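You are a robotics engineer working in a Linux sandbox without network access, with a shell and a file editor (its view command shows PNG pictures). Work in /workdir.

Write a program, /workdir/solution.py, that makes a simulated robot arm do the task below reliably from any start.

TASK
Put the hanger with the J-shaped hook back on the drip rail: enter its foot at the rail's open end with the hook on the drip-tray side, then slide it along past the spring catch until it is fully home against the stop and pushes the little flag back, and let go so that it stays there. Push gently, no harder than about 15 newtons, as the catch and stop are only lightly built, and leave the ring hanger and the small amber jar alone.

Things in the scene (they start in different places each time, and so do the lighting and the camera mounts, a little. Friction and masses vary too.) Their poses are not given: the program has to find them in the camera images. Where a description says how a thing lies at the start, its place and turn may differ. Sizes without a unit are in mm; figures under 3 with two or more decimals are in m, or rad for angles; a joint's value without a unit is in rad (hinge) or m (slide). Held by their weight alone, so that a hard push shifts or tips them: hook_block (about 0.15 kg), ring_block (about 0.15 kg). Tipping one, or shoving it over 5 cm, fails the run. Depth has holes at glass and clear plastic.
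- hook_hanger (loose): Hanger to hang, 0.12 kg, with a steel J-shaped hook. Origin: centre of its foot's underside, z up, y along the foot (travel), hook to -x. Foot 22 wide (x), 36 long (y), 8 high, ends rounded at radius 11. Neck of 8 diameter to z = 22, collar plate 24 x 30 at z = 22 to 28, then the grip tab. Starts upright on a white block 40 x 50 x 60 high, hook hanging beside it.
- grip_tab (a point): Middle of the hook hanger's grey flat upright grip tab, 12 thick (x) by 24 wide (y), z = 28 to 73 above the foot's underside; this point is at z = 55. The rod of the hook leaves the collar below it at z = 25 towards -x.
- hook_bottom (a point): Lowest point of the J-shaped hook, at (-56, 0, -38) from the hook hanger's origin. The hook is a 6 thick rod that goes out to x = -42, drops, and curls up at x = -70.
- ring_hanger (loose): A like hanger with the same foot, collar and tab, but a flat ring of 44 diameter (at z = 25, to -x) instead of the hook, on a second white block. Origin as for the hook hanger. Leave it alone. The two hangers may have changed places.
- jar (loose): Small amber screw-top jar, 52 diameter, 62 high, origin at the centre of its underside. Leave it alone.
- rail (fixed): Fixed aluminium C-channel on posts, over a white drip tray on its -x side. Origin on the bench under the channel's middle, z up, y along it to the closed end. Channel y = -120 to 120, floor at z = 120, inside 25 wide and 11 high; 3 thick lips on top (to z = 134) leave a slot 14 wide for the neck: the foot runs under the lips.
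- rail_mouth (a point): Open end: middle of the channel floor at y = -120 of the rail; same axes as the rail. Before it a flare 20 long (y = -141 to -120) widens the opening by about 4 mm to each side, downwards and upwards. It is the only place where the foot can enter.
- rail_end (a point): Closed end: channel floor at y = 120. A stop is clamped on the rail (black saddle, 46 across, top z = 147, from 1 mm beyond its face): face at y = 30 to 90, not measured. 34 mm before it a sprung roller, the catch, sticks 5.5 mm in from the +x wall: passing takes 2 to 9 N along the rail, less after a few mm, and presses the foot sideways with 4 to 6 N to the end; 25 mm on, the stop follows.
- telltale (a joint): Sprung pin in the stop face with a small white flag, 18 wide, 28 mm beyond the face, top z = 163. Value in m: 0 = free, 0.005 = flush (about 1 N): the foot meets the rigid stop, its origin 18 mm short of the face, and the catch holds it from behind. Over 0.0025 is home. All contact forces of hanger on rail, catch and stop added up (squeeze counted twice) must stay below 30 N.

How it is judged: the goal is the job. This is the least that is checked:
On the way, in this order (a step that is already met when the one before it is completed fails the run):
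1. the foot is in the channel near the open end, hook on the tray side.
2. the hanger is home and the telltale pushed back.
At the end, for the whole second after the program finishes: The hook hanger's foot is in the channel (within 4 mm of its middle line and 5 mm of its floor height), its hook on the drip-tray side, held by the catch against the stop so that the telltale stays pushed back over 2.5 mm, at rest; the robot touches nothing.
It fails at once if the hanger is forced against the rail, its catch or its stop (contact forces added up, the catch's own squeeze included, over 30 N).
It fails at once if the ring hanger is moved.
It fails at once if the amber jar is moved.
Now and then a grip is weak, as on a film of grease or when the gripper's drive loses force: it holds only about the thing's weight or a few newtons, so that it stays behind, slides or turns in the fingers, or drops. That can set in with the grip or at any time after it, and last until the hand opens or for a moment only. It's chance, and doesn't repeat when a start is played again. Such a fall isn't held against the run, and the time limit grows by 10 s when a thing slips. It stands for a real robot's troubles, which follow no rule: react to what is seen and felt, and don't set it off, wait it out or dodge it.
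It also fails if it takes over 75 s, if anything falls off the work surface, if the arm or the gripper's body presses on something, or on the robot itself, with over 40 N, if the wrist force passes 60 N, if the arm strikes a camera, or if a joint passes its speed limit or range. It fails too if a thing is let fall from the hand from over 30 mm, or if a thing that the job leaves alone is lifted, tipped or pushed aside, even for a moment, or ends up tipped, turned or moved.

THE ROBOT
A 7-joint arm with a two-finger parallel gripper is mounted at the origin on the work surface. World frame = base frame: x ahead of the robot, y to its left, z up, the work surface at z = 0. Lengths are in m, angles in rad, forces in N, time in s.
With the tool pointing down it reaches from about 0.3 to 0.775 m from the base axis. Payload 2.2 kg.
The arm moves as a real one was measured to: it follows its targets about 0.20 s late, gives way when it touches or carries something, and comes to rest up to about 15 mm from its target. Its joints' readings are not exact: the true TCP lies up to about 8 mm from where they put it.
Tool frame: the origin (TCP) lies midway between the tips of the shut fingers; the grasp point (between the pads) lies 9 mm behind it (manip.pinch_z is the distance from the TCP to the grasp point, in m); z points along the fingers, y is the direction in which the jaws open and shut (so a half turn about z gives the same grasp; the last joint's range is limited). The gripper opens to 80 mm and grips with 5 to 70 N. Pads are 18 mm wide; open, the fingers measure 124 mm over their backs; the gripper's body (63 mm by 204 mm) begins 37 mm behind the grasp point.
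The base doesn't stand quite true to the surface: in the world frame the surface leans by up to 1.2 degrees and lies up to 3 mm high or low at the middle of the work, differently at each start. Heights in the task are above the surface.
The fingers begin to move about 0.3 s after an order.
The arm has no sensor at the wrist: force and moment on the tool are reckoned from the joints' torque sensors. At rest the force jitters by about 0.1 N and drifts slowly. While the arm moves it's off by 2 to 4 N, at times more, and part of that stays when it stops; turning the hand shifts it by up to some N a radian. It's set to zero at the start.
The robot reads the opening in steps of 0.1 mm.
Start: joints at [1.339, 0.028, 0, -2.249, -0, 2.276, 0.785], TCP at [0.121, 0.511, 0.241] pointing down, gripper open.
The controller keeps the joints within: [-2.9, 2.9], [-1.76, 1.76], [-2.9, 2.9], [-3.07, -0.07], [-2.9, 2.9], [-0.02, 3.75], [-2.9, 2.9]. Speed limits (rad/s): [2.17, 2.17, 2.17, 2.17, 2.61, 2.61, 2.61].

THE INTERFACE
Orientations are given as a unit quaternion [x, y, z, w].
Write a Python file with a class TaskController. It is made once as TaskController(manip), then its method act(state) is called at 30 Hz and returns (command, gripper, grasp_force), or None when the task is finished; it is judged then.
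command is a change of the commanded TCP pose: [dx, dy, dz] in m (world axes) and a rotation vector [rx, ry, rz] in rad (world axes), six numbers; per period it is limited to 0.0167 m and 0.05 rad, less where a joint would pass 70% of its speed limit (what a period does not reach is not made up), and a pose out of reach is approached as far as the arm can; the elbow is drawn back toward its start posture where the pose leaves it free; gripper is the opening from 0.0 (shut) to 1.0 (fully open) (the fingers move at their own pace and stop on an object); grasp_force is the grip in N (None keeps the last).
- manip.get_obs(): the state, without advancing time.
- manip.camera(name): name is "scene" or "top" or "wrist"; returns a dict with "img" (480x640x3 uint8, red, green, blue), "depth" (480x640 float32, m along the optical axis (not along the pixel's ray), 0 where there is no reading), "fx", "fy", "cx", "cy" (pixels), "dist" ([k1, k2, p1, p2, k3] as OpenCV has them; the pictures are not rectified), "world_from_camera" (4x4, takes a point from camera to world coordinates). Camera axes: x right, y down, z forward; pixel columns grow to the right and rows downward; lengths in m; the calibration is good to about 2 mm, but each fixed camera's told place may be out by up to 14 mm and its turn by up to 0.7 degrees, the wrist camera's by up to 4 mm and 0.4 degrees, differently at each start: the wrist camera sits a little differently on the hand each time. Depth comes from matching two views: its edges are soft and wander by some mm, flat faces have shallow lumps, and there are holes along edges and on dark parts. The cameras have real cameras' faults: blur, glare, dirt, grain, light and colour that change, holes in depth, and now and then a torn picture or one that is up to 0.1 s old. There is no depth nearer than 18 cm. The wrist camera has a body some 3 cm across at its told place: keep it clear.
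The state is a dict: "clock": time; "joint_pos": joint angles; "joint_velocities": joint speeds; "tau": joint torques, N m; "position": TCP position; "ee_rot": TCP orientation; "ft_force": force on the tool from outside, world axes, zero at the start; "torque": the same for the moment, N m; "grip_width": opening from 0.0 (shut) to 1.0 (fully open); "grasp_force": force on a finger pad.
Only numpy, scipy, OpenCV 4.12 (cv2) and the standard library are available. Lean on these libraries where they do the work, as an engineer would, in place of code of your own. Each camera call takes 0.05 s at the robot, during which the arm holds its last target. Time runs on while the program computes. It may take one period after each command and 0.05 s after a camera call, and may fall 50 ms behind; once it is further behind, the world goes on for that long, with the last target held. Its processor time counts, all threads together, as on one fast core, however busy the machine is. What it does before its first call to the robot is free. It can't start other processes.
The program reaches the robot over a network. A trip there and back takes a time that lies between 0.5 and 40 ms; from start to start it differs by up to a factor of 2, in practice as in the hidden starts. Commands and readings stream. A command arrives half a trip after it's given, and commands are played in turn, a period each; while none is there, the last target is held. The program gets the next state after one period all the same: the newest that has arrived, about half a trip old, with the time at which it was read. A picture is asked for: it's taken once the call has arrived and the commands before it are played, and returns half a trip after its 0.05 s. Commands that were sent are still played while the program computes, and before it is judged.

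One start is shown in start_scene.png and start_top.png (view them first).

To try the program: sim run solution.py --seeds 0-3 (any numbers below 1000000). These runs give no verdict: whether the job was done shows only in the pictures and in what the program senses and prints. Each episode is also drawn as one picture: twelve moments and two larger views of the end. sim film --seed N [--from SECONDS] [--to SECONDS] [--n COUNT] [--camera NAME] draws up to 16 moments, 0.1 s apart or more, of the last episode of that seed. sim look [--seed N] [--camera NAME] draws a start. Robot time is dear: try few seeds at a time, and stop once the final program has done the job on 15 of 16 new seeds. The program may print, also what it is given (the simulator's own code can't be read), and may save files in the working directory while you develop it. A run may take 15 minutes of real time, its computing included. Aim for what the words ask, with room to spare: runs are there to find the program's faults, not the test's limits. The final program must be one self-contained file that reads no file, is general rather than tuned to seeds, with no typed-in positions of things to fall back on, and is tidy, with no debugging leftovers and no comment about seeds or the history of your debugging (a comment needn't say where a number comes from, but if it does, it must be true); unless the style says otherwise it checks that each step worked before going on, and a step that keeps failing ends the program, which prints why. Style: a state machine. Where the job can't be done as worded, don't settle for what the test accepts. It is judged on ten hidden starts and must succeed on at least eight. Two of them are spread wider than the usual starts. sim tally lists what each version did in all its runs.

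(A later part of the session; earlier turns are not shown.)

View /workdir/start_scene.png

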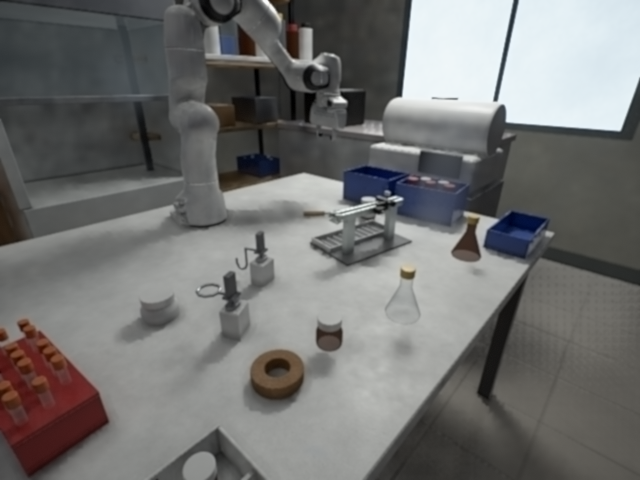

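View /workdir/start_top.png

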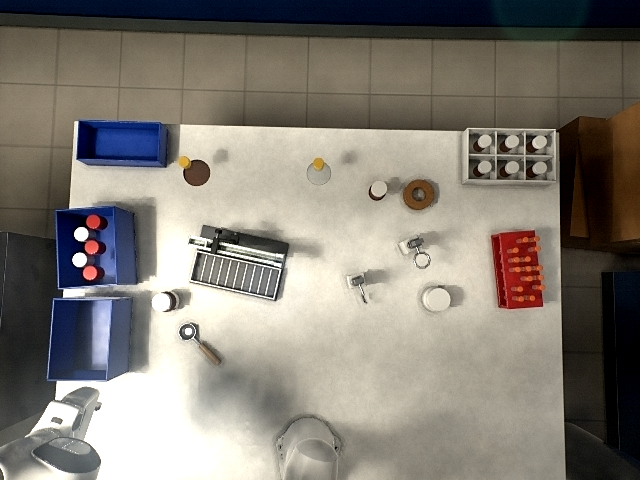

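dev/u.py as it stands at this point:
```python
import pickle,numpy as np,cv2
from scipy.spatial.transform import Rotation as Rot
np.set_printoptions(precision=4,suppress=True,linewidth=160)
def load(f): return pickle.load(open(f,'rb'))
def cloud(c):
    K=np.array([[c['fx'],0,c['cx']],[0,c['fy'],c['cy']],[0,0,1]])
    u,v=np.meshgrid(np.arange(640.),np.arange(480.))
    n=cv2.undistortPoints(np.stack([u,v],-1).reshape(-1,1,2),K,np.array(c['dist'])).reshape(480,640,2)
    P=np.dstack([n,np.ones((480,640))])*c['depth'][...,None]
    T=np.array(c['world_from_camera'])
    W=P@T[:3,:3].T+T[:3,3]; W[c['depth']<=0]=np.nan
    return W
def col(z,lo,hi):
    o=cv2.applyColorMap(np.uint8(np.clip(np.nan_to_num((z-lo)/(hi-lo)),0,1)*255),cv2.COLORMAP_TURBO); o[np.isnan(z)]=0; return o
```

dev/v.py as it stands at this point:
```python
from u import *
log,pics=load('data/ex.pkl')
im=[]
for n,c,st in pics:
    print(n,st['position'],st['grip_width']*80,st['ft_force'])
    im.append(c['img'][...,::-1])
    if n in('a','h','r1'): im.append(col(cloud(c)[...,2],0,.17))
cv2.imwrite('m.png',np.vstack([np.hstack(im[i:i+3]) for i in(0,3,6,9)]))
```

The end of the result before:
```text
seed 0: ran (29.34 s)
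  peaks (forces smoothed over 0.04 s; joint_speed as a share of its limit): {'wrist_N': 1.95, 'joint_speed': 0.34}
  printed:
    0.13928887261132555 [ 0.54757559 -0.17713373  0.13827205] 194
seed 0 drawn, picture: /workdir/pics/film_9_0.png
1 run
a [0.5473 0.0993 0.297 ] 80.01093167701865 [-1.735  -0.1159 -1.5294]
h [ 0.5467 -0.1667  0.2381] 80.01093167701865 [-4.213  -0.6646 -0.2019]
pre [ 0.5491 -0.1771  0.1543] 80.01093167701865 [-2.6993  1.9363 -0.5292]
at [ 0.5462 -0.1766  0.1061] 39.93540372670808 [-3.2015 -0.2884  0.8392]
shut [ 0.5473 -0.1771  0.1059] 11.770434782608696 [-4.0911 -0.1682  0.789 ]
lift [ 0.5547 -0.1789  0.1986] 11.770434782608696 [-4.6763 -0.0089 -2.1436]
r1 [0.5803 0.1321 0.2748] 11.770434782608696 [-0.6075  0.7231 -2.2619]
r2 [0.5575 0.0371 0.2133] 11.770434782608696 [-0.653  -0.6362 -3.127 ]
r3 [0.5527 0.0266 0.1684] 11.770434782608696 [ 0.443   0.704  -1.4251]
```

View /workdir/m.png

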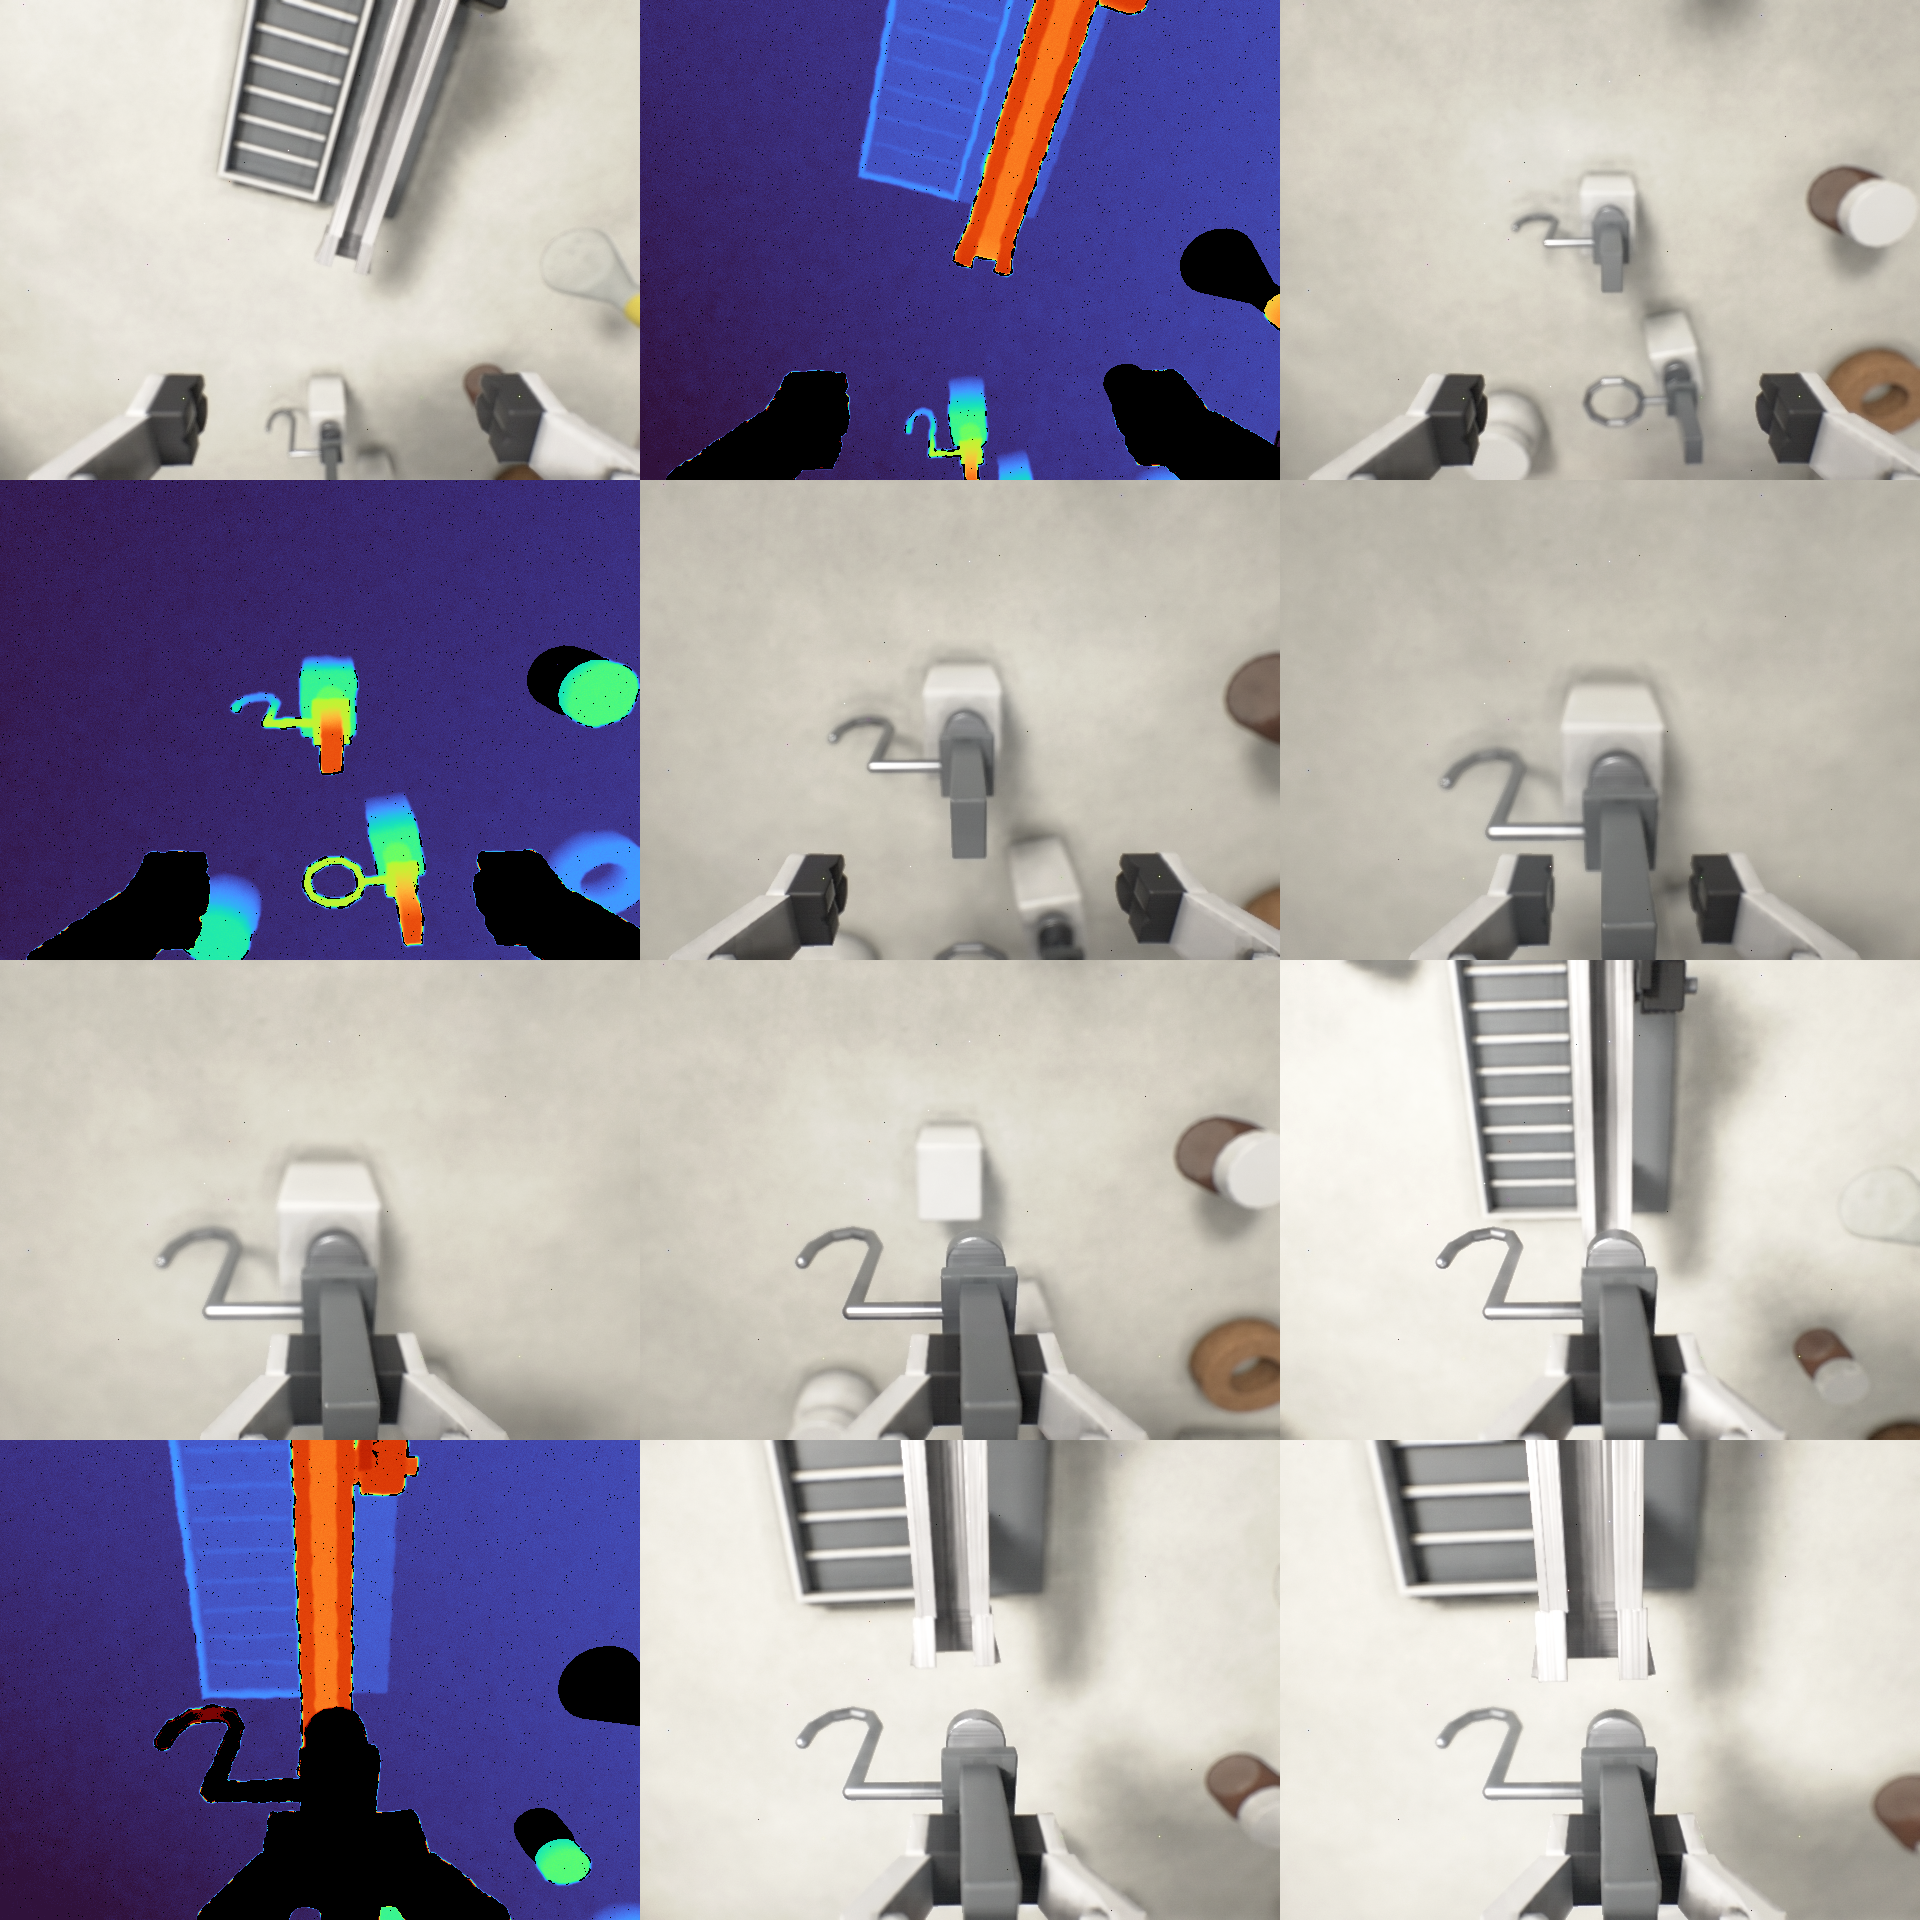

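```bash
cd /workdir; python3 -c "import matplotlib" ; cat >> dev/u.py <<'E'
def plot(t,panels,fn='m.png',w=1800,h=260):
    out=[]
    for name,Y in panels:
        Y=np.array(Y).reshape(len(t),-1);im=np.full((h,w,3),255,np.uint8);lo,hi=Y.min(),Y.max();hi+=1e-9
        X=lambda a:(60+(a-t[0])/(t[-1]-t[0])*(w-70));Z=lambda y:(h-15-(y-lo)/(hi-lo)*(h-30))
        st=10**np.floor(np.log10((hi-lo)/2));st*=2 if (hi-lo)/st>10 else 1
        for g in np.arange(np.ceil(lo/st)*st,hi,st):
            cv2.line(im,(60,int(Z(g))),(w,int(Z(g))),(220,)*3);cv2.putText(im,f'{g:.3g}',(2,int(Z(g))+4),0,.4,(0,0,0))
        for g in np.arange(np.ceil(t[0]),t[-1]):
            cv2.line(im,(int(X(g)),0),(int(X(g)),h),(220,)*3);cv2.putText(im,f'{g:.0f}',(int(X(g)),h-2),0,.4,(0,0,0))
        for j in range(Y.shape[1]):
            cv2.polylines(im,[np.int32(np.c_[X(t),Z(Y[:,j])])],False,[(0,0,255),(0,160,0),(255,0,0),(0,0,0),(200,0,200),(0,200,200),(200,200,0)][j],1,cv2.LINE_AA)
        cv2.putText(im,name,(70,15),0,.6,(0,0,0));out.append(im)
    cv2.imwrite(fn,np.vstack(out))
E
cat > dev/v.py <<'E'
from u import *
log,pics=load('data/ex.pkl')
g=lambda k:np.array([l[k] for l in log])
t=g('clock');p=g('position');cp=g('cp')
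cpl=np.array([np.interp(t-.2,t,cp[:,i]) for i in range(3)]).T
re=(Rot.from_quat(g('ee_rot'))*Rot.from_quat(g('cq')).inv()).as_rotvec()
plot(t,[('p',p),('p-cmd(t-.2) mm',np.clip((p-cpl)*1e3,-15,15)),('rot err deg',np.clip(np.degrees(re),-3,3)),('F',g('ft_force')),('tq',g('torque')),('grip',np.c_[g('grip_width')*80,g('grasp_force')])])
k=t>20.5
plot(t[k],[('p',(p[k]-p[k][0])*1e3),('cp',(cp[k]-p[k][0])*1e3),('qd',g('joint_velocities')[k])],'m2.png')
E
python3 dev/v.py
```

View /workdir/m.png

View /workdir/m2.png

```text
Traceback (most recent call last):
  File "<string>", line 1, in <module>
    import matplotlib
ModuleNotFoundError: No module named 'matplotlib'
```

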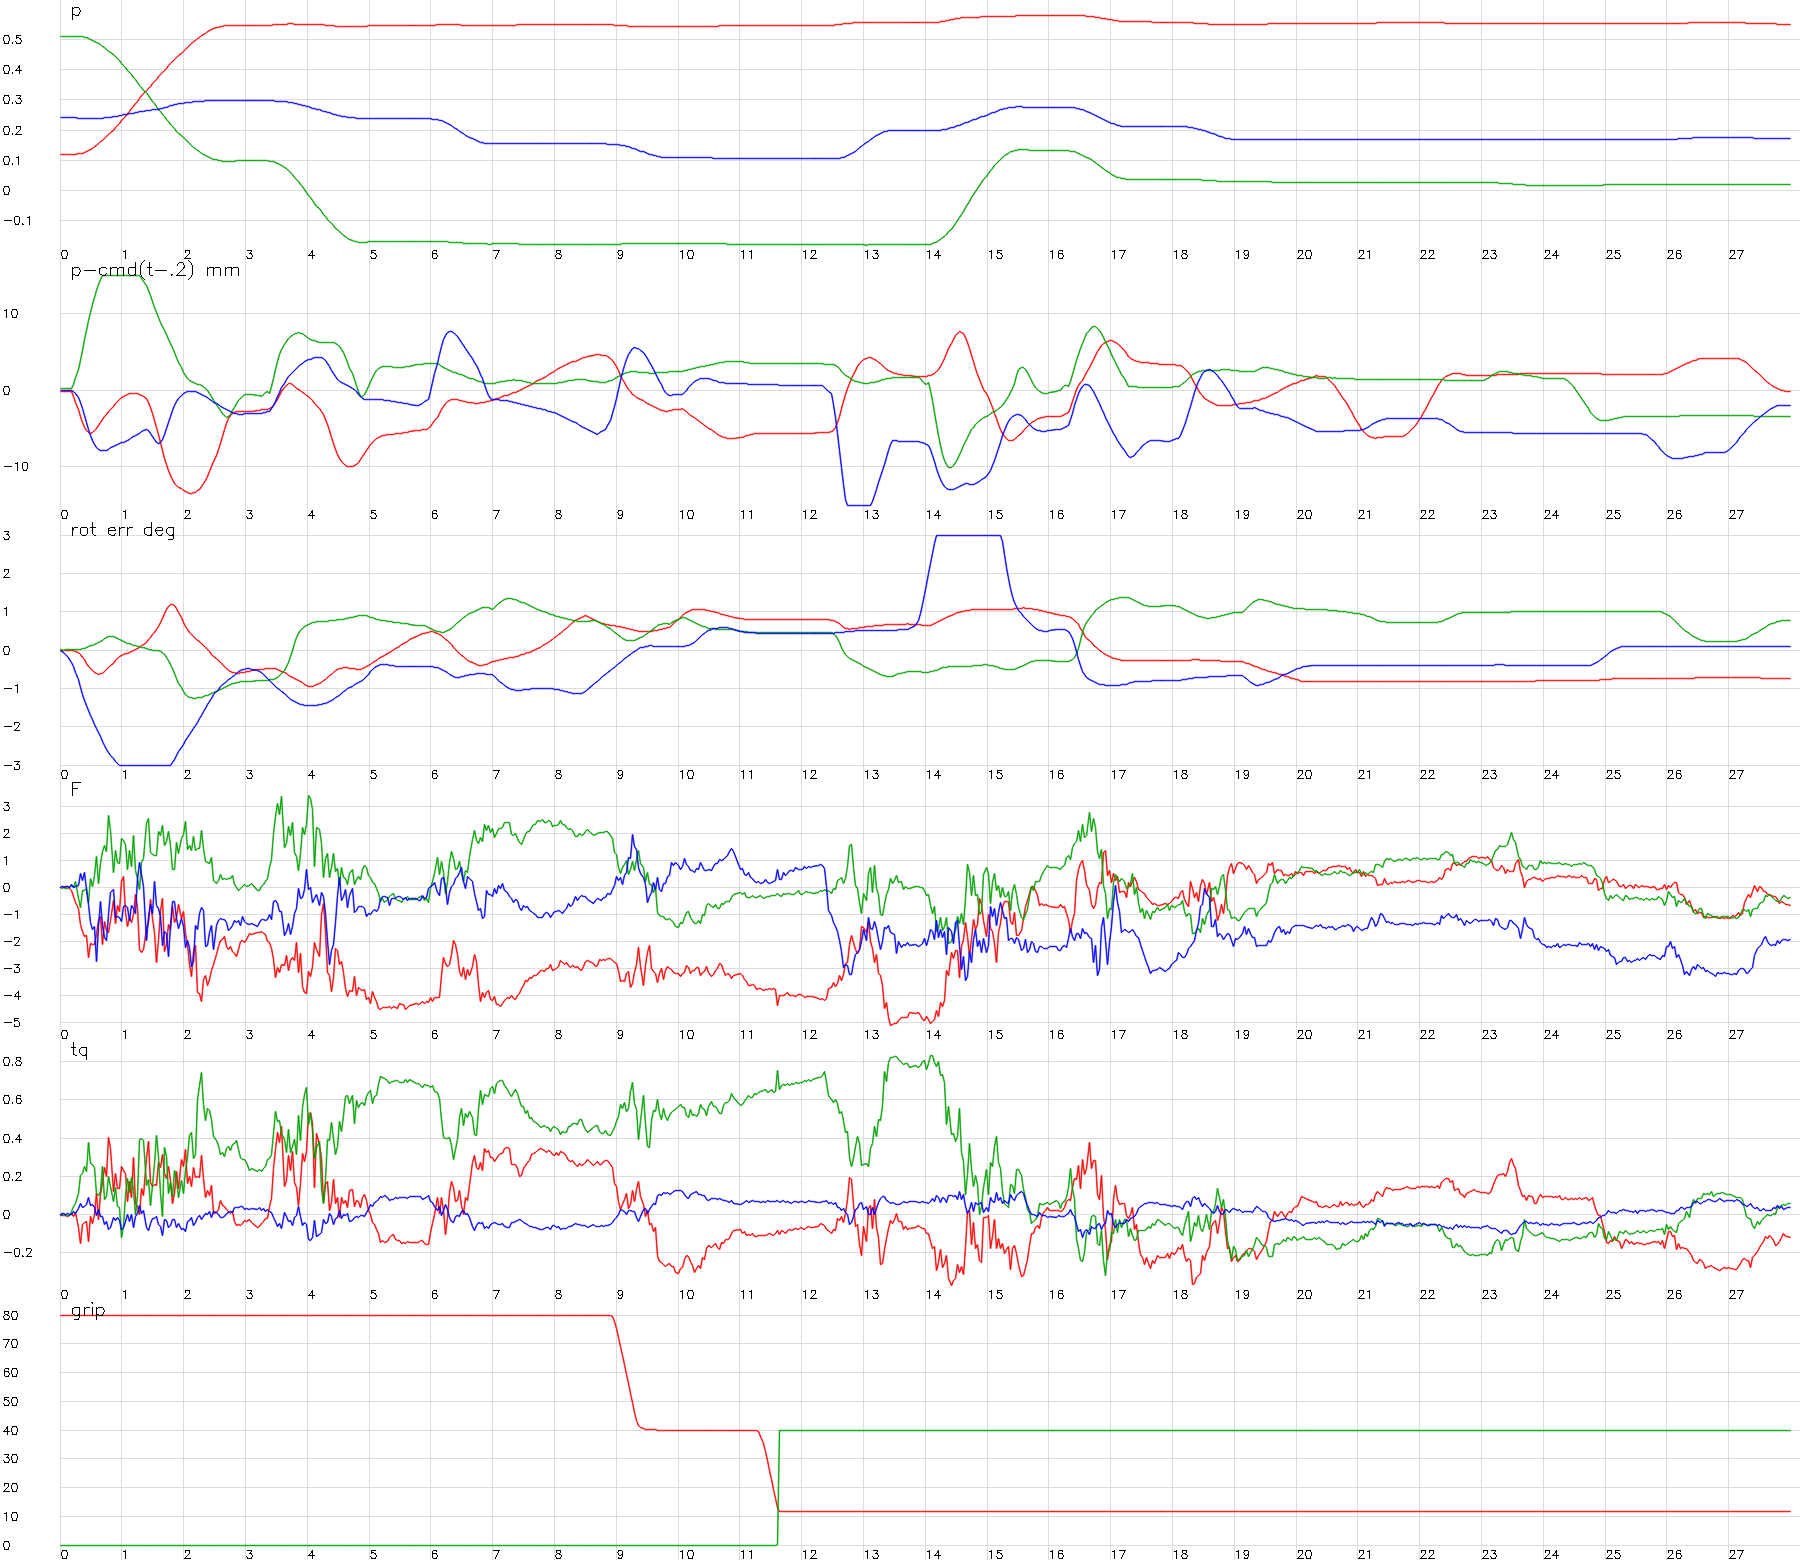

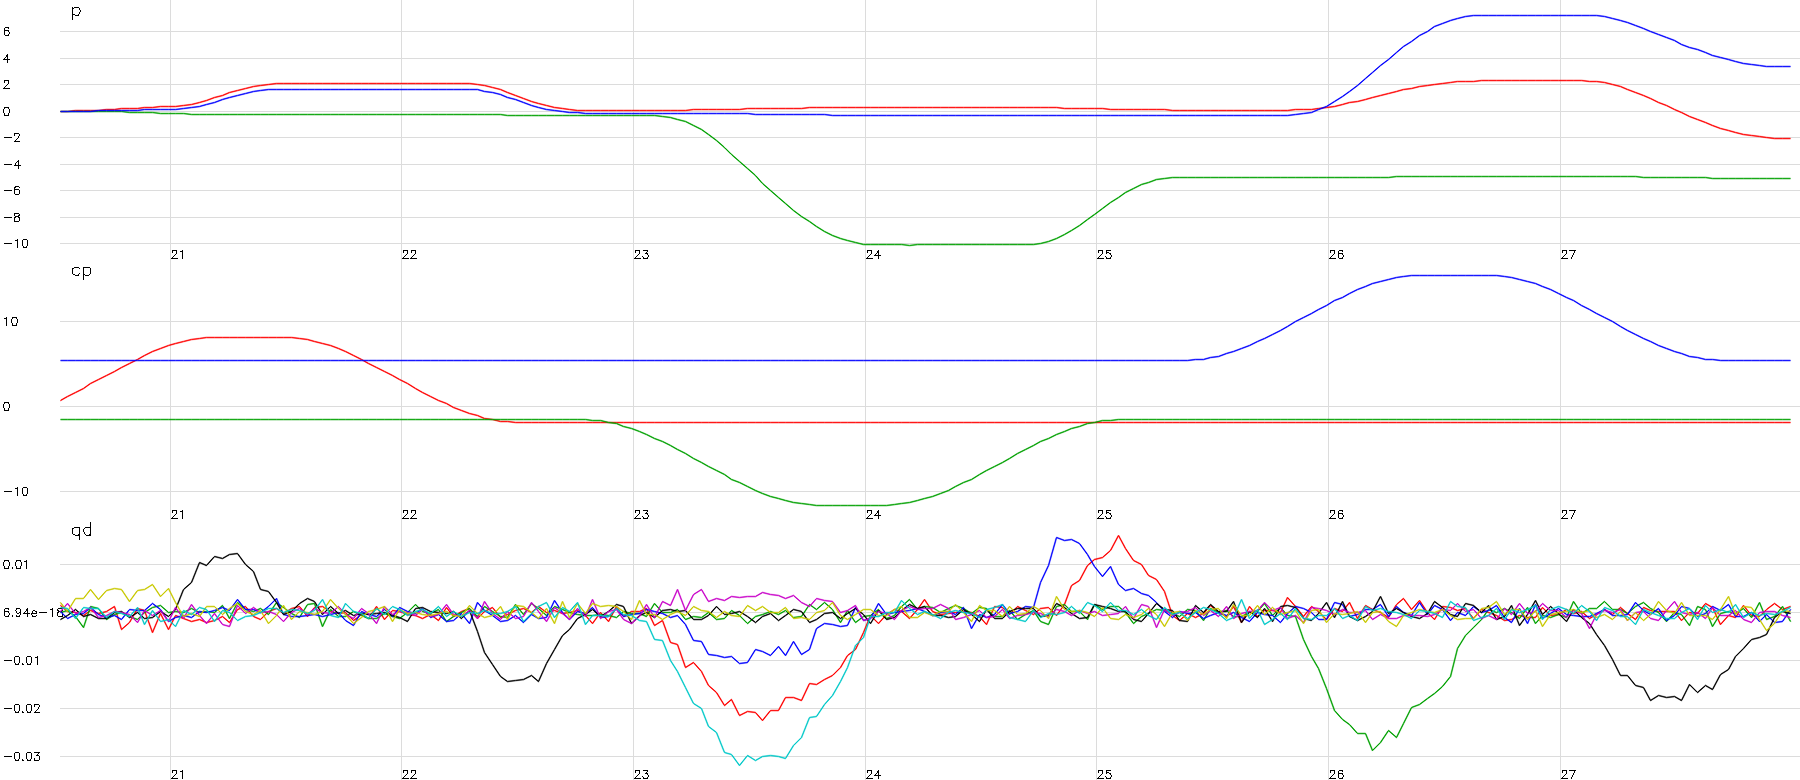

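```bash
cd /workdir; cat > dev/v.py <<'E'
from u import *
log,pics=load('data/ex.pkl')
P={n:(c,st) for n,c,st in pics}
for n in('a','h','r1'):
    c,st=P[n];W=cloud(c).reshape(-1,3);W=W[np.isfinite(W[:,0])]
    A=np.c_[W[:,:2]-[.55,0],np.ones(len(W))];k=abs(W[:,2])<.04
    for t in(.015,.008,.003,.002):
        p=np.linalg.lstsq(A[k],W[k,2],rcond=None)[0];h=W[:,2]-A@p;k=abs(h)<t
    print(n,p,h[k].std())
    hh,e=np.histogram(h,np.arange(.0505,.17,.001));print([(round(a*1e3+.5),int(b)) for a,b in zip(e,hh) if b>100])
im=[]
for i in range(8):
    d=load(f'data/cap{i}.pkl');st=d['st'];T=np.eye(4);T[:3,:3]=Rot.from_quat(st['ee_rot']).as_matrix();T[:3,3]=st['position']
    c=d['wrist'][0];print((np.linalg.inv(T)@c['world_from_camera'])[:3].ravel(),c['fx'],c['cx'],c['cy'])
    a=c['img'][340:480,100:560,::-1].copy()
    for k,cc in zip(d['wrist'],[(0,0,255),(0,255,0),(255,0,0)]):
        m=cv2.medianBlur(np.uint8(k['depth'][340:480,100:560]==0),5)
        cv2.drawContours(a,cv2.findContours(m,cv2.RETR_LIST,1)[0],-1,cc)
    im.append(cv2.resize(a,None,fx=2,fy=2))
cv2.imwrite('m.png',np.vstack([np.hstack(im[i:i+2]) for i in(0,2,4,6)]))
cv2.imwrite('m2.png',np.hstack([cv2.resize(P['r3'][0]['img'][150:480,140:460,::-1],None,fx=3,fy=3,interpolation=2),cv2.resize(P['pre'][0]['img'][150:480,100:420,::-1],None,fx=3,fy=3,interpolation=2)]))
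E
python3 dev/v.py
```

View /workdir/m.png

View /workdir/m2.png

```text
a [0.0139 0.0056 0.0077] 0.0007583413776948597
[(59, 131), (60, 242), (61, 150), (68, 121), (117, 114), (118, 175), (119, 646), (120, 2302), (121, 1882), (122, 526), (123, 222), (124, 203), (125, 192), (126, 211), (127, 181), (128, 195), (129, 214), (130, 251), (131, 269), (132, 401), (133, 1325), (134, 2962), (135, 1817), (136, 378), (137, 175), (138, 109)]
h [ 0.0095 -0.0034  0.0047] 0.0007224754862836284
[(51, 201), (52, 184), (53, 232), (54, 532), (55, 1339), (56, 591), (57, 191), (58, 313), (59, 578), (60, 1210), (61, 1145), (62, 1703), (63, 1029), (64, 163), (67, 184), (68, 325), (69, 156), (84, 121), (85, 149), (86, 279), (87, 546), (88, 786), (89, 390), (132, 165), (133, 561), (134, 370)]
r1 [0.0153 0.0085 0.0072] 0.0007404174428379346
[(60, 205), (61, 284), (62, 631), (63, 323), (119, 765), (120, 2870), (121, 2106), (122, 422), (123, 211), (124, 171), (125, 139), (126, 137), (127, 155), (128, 161), (129, 211), (130, 296), (131, 341), (132, 423), (133, 1474), (134, 3727), (135, 2599), (136, 687), (143, 144)]
[ 0.0001 -0.9297 -0.3684  0.0814  1.      0.0001  0.0001 -0.0055 -0.0001 -0.3684  0.9297 -0.092 ] 392.94 317.83 243.05
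[ 0.0001 -0.9297 -0.3684  0.0814  1.      0.0001  0.0001 -0.0055 -0.0001 -0.3684  0.9297 -0.092 ] 392.94 317.83 243.05
[ 0.0001 -0.9297 -0.3684  0.0814  1.      0.0001  0.0001 -0.0055 -0.0001 -0.3684  0.9297 -0.092 ] 392.94 317.83 243.05
[ 0.0001 -0.9297 -0.3684  0.0814  1.      0.0001  0.0001 -0.0055 -0.0001 -0.3684  0.9297 -0.092 ] 392.94 317.83 243.05
[ 0.0001 -0.9297 -0.3684  0.0814  1.      0.0001  0.0001 -0.0055 -0.0001 -0.3684  0.9297 -0.092 ] 392.94 317.83 243.05
[ 0.0001 -0.9297 -0.3684  0.0814  1.      0.0001  0.0001 -0.0055 -0.0001 -0.3684  0.9297 -0.092 ] 392.94 317.83 243.05
[ 0.0001 -0.9297 -0.3684  0.0814  1.      0.0001  0.0001 -0.0055 -0.0001 -0.3684  0.9297 -0.092 ] 392.94 317.83 243.05
[ 0.0001 -0.9297 -0.3684  0.0814  1.      0.0001  0.0001 -0.0055 -0.0001 -0.3684  0.9297 -0.092 ] 392.94 317.83 243.05
```

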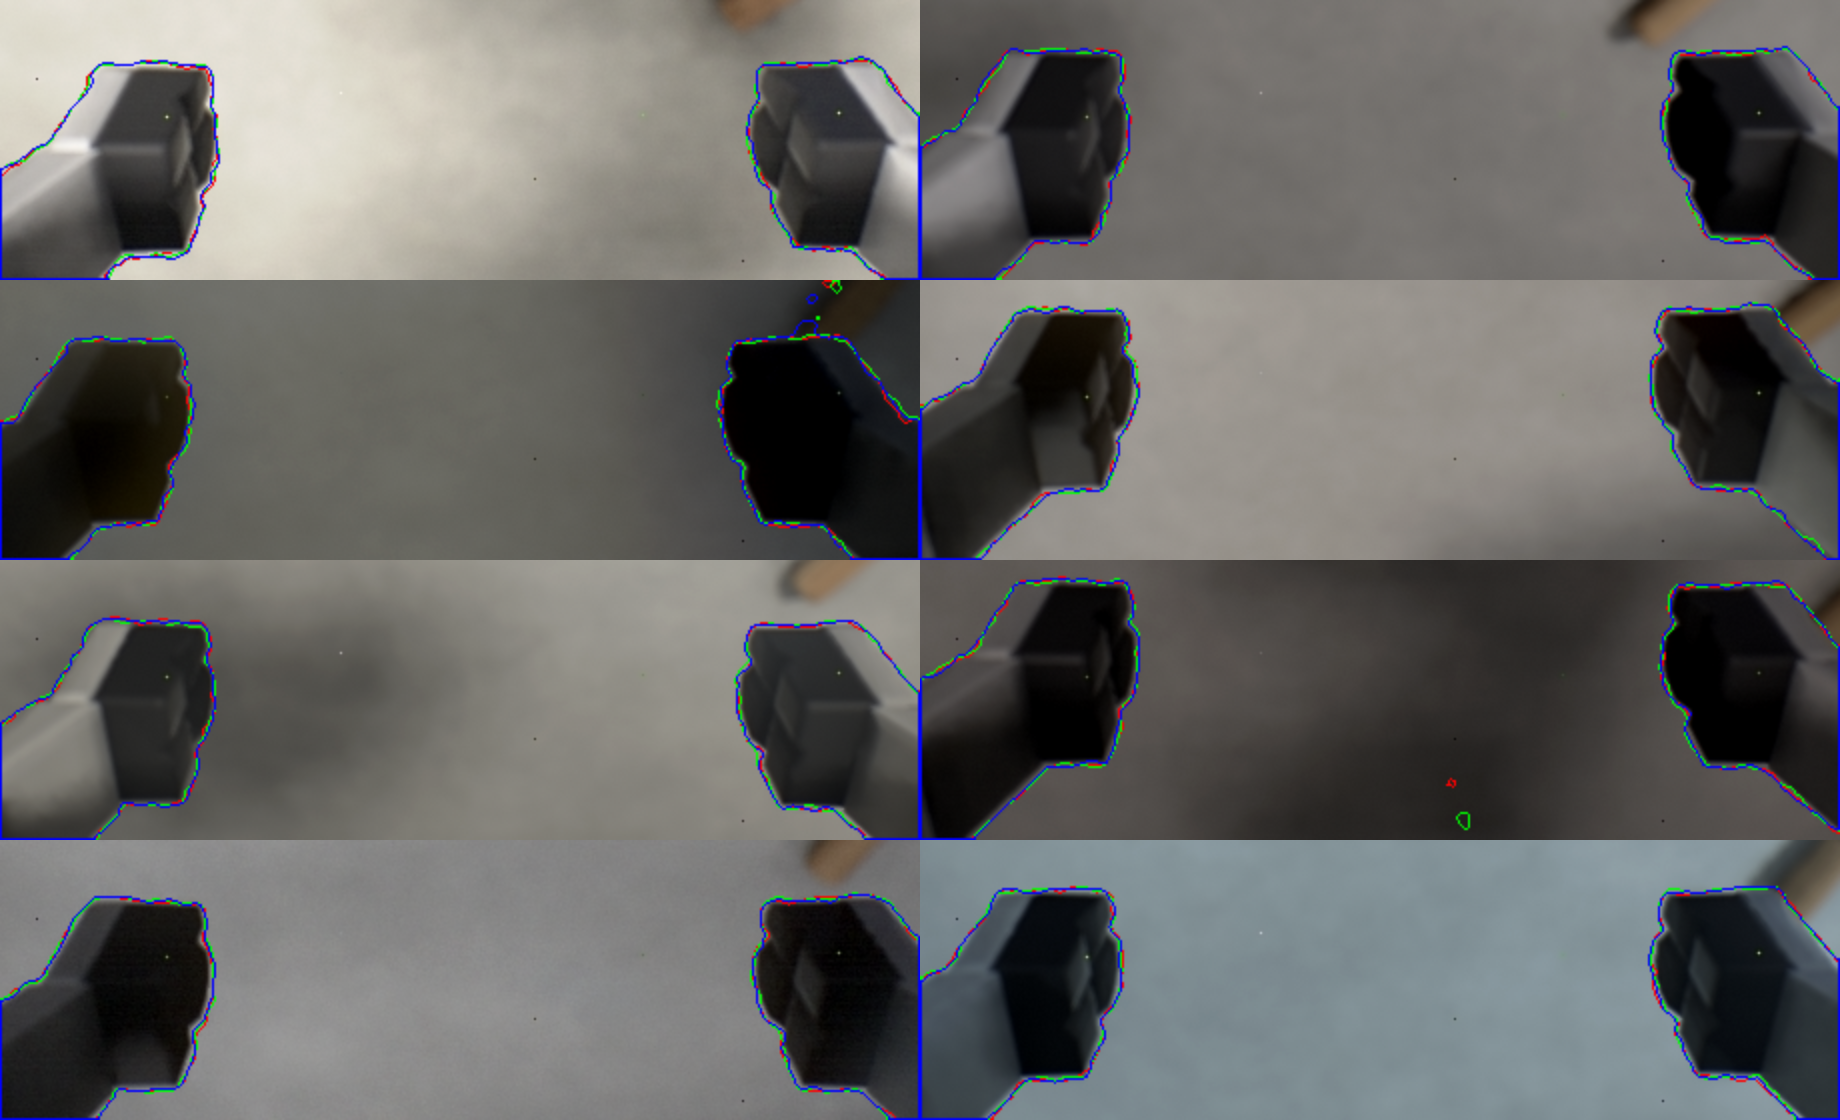

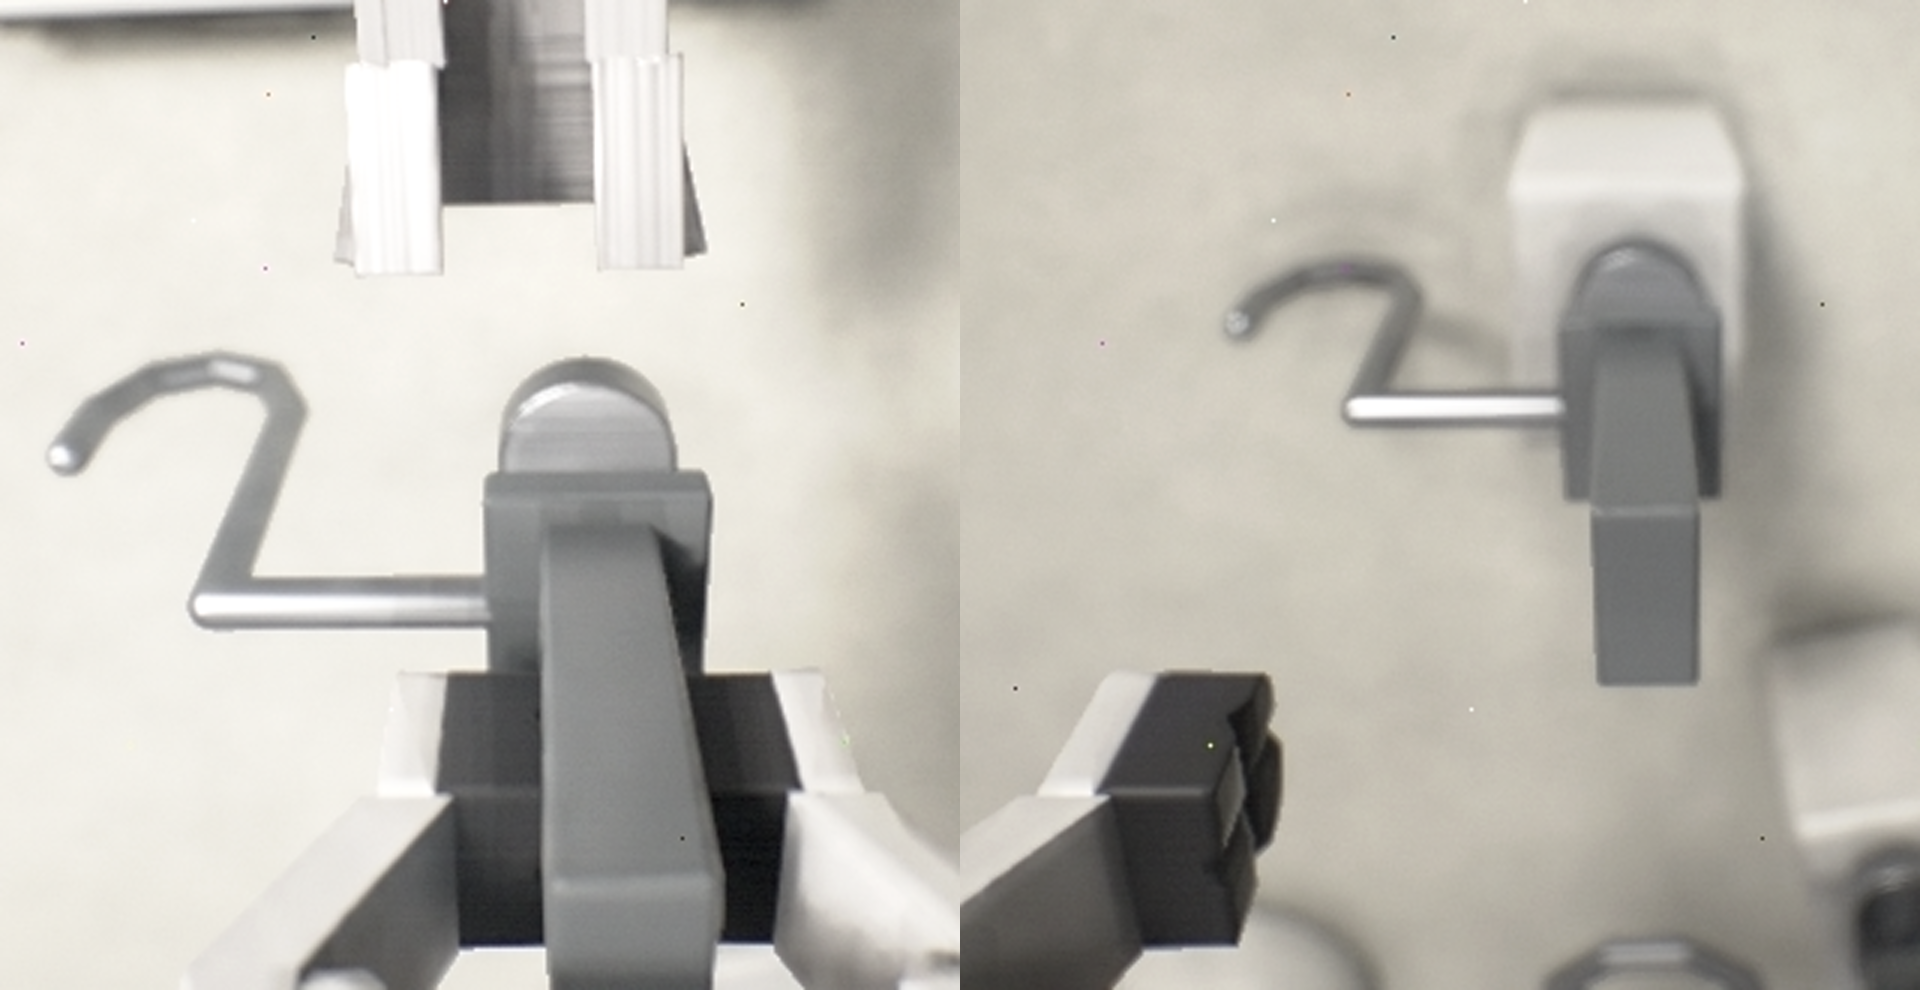

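```bash
cd /workdir; cat > dev/v.py <<'E'
from u import *
from scipy.ndimage import map_coordinates as mc, gaussian_filter as gf
log,pics=load('data/ex.pkl')
P={n:(c,st) for n,c,st in pics}
def tool(st):
    T=np.eye(4);T[:3,:3]=Rot.from_quat(st['ee_rot']).as_matrix();T[:3,3]=st['position'];return T
c,st=P['r3'];C=np.linalg.inv(tool(st))@c['world_from_camera']
K=np.array([[c['fx'],0,c['cx']],[0,c['fy'],c['cy']],[0,0,1]])
def proj(p): 
    Ci=np.linalg.inv(C);return cv2.projectPoints(p@Ci[:3,:3].T+Ci[:3,3],np.zeros(3),np.zeros(3),K,c['dist'])[0][:,0]
def ray(u,v):
    n=cv2.undistortPoints(np.array([[[u,v]]],float),K,c['dist'])[0,0];return np.r_[n,1]
# triangulate pad corners from two openings
for name,a,b in(('tip outer',(289,374.7),(165.5,374.7)),('knee outer',(285.2,414.3),(144.5,414.3)),('rear outer',(292.7,465),(160,465))):
    ra,rb=ray(*a),ray(*b);Z=.0341/(ra[0]-rb[0]);print(name,(C[:3,:3]@(rb*Z)+C[:3,3])*1e3)
im=[]
for i in range(8):
    d=load(f'data/cap{i}.pkl');a=d['wrist'][0]['img'][...,::-1].astype(float);a=np.uint8(np.clip(a/a[350:470,250:400].mean()*190,0,255))
    im.append(cv2.resize(np.hstack([a[355:475,130:220],a[355:475,455:545]]),None,fx=4,fy=4,interpolation=2))
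cv2.imwrite('m.png',np.vstack([np.hstack(im[i:i+2]) for i in(0,2,4,6)]))
E
python3 dev/v.py
```

View /workdir/m.png

```text
tip outer [  8.1619 -47.5071  -5.8875]
knee outer [  8.2817 -47.4676 -20.1589]
rear outer [ -8.269 -46.069 -20.627]
```

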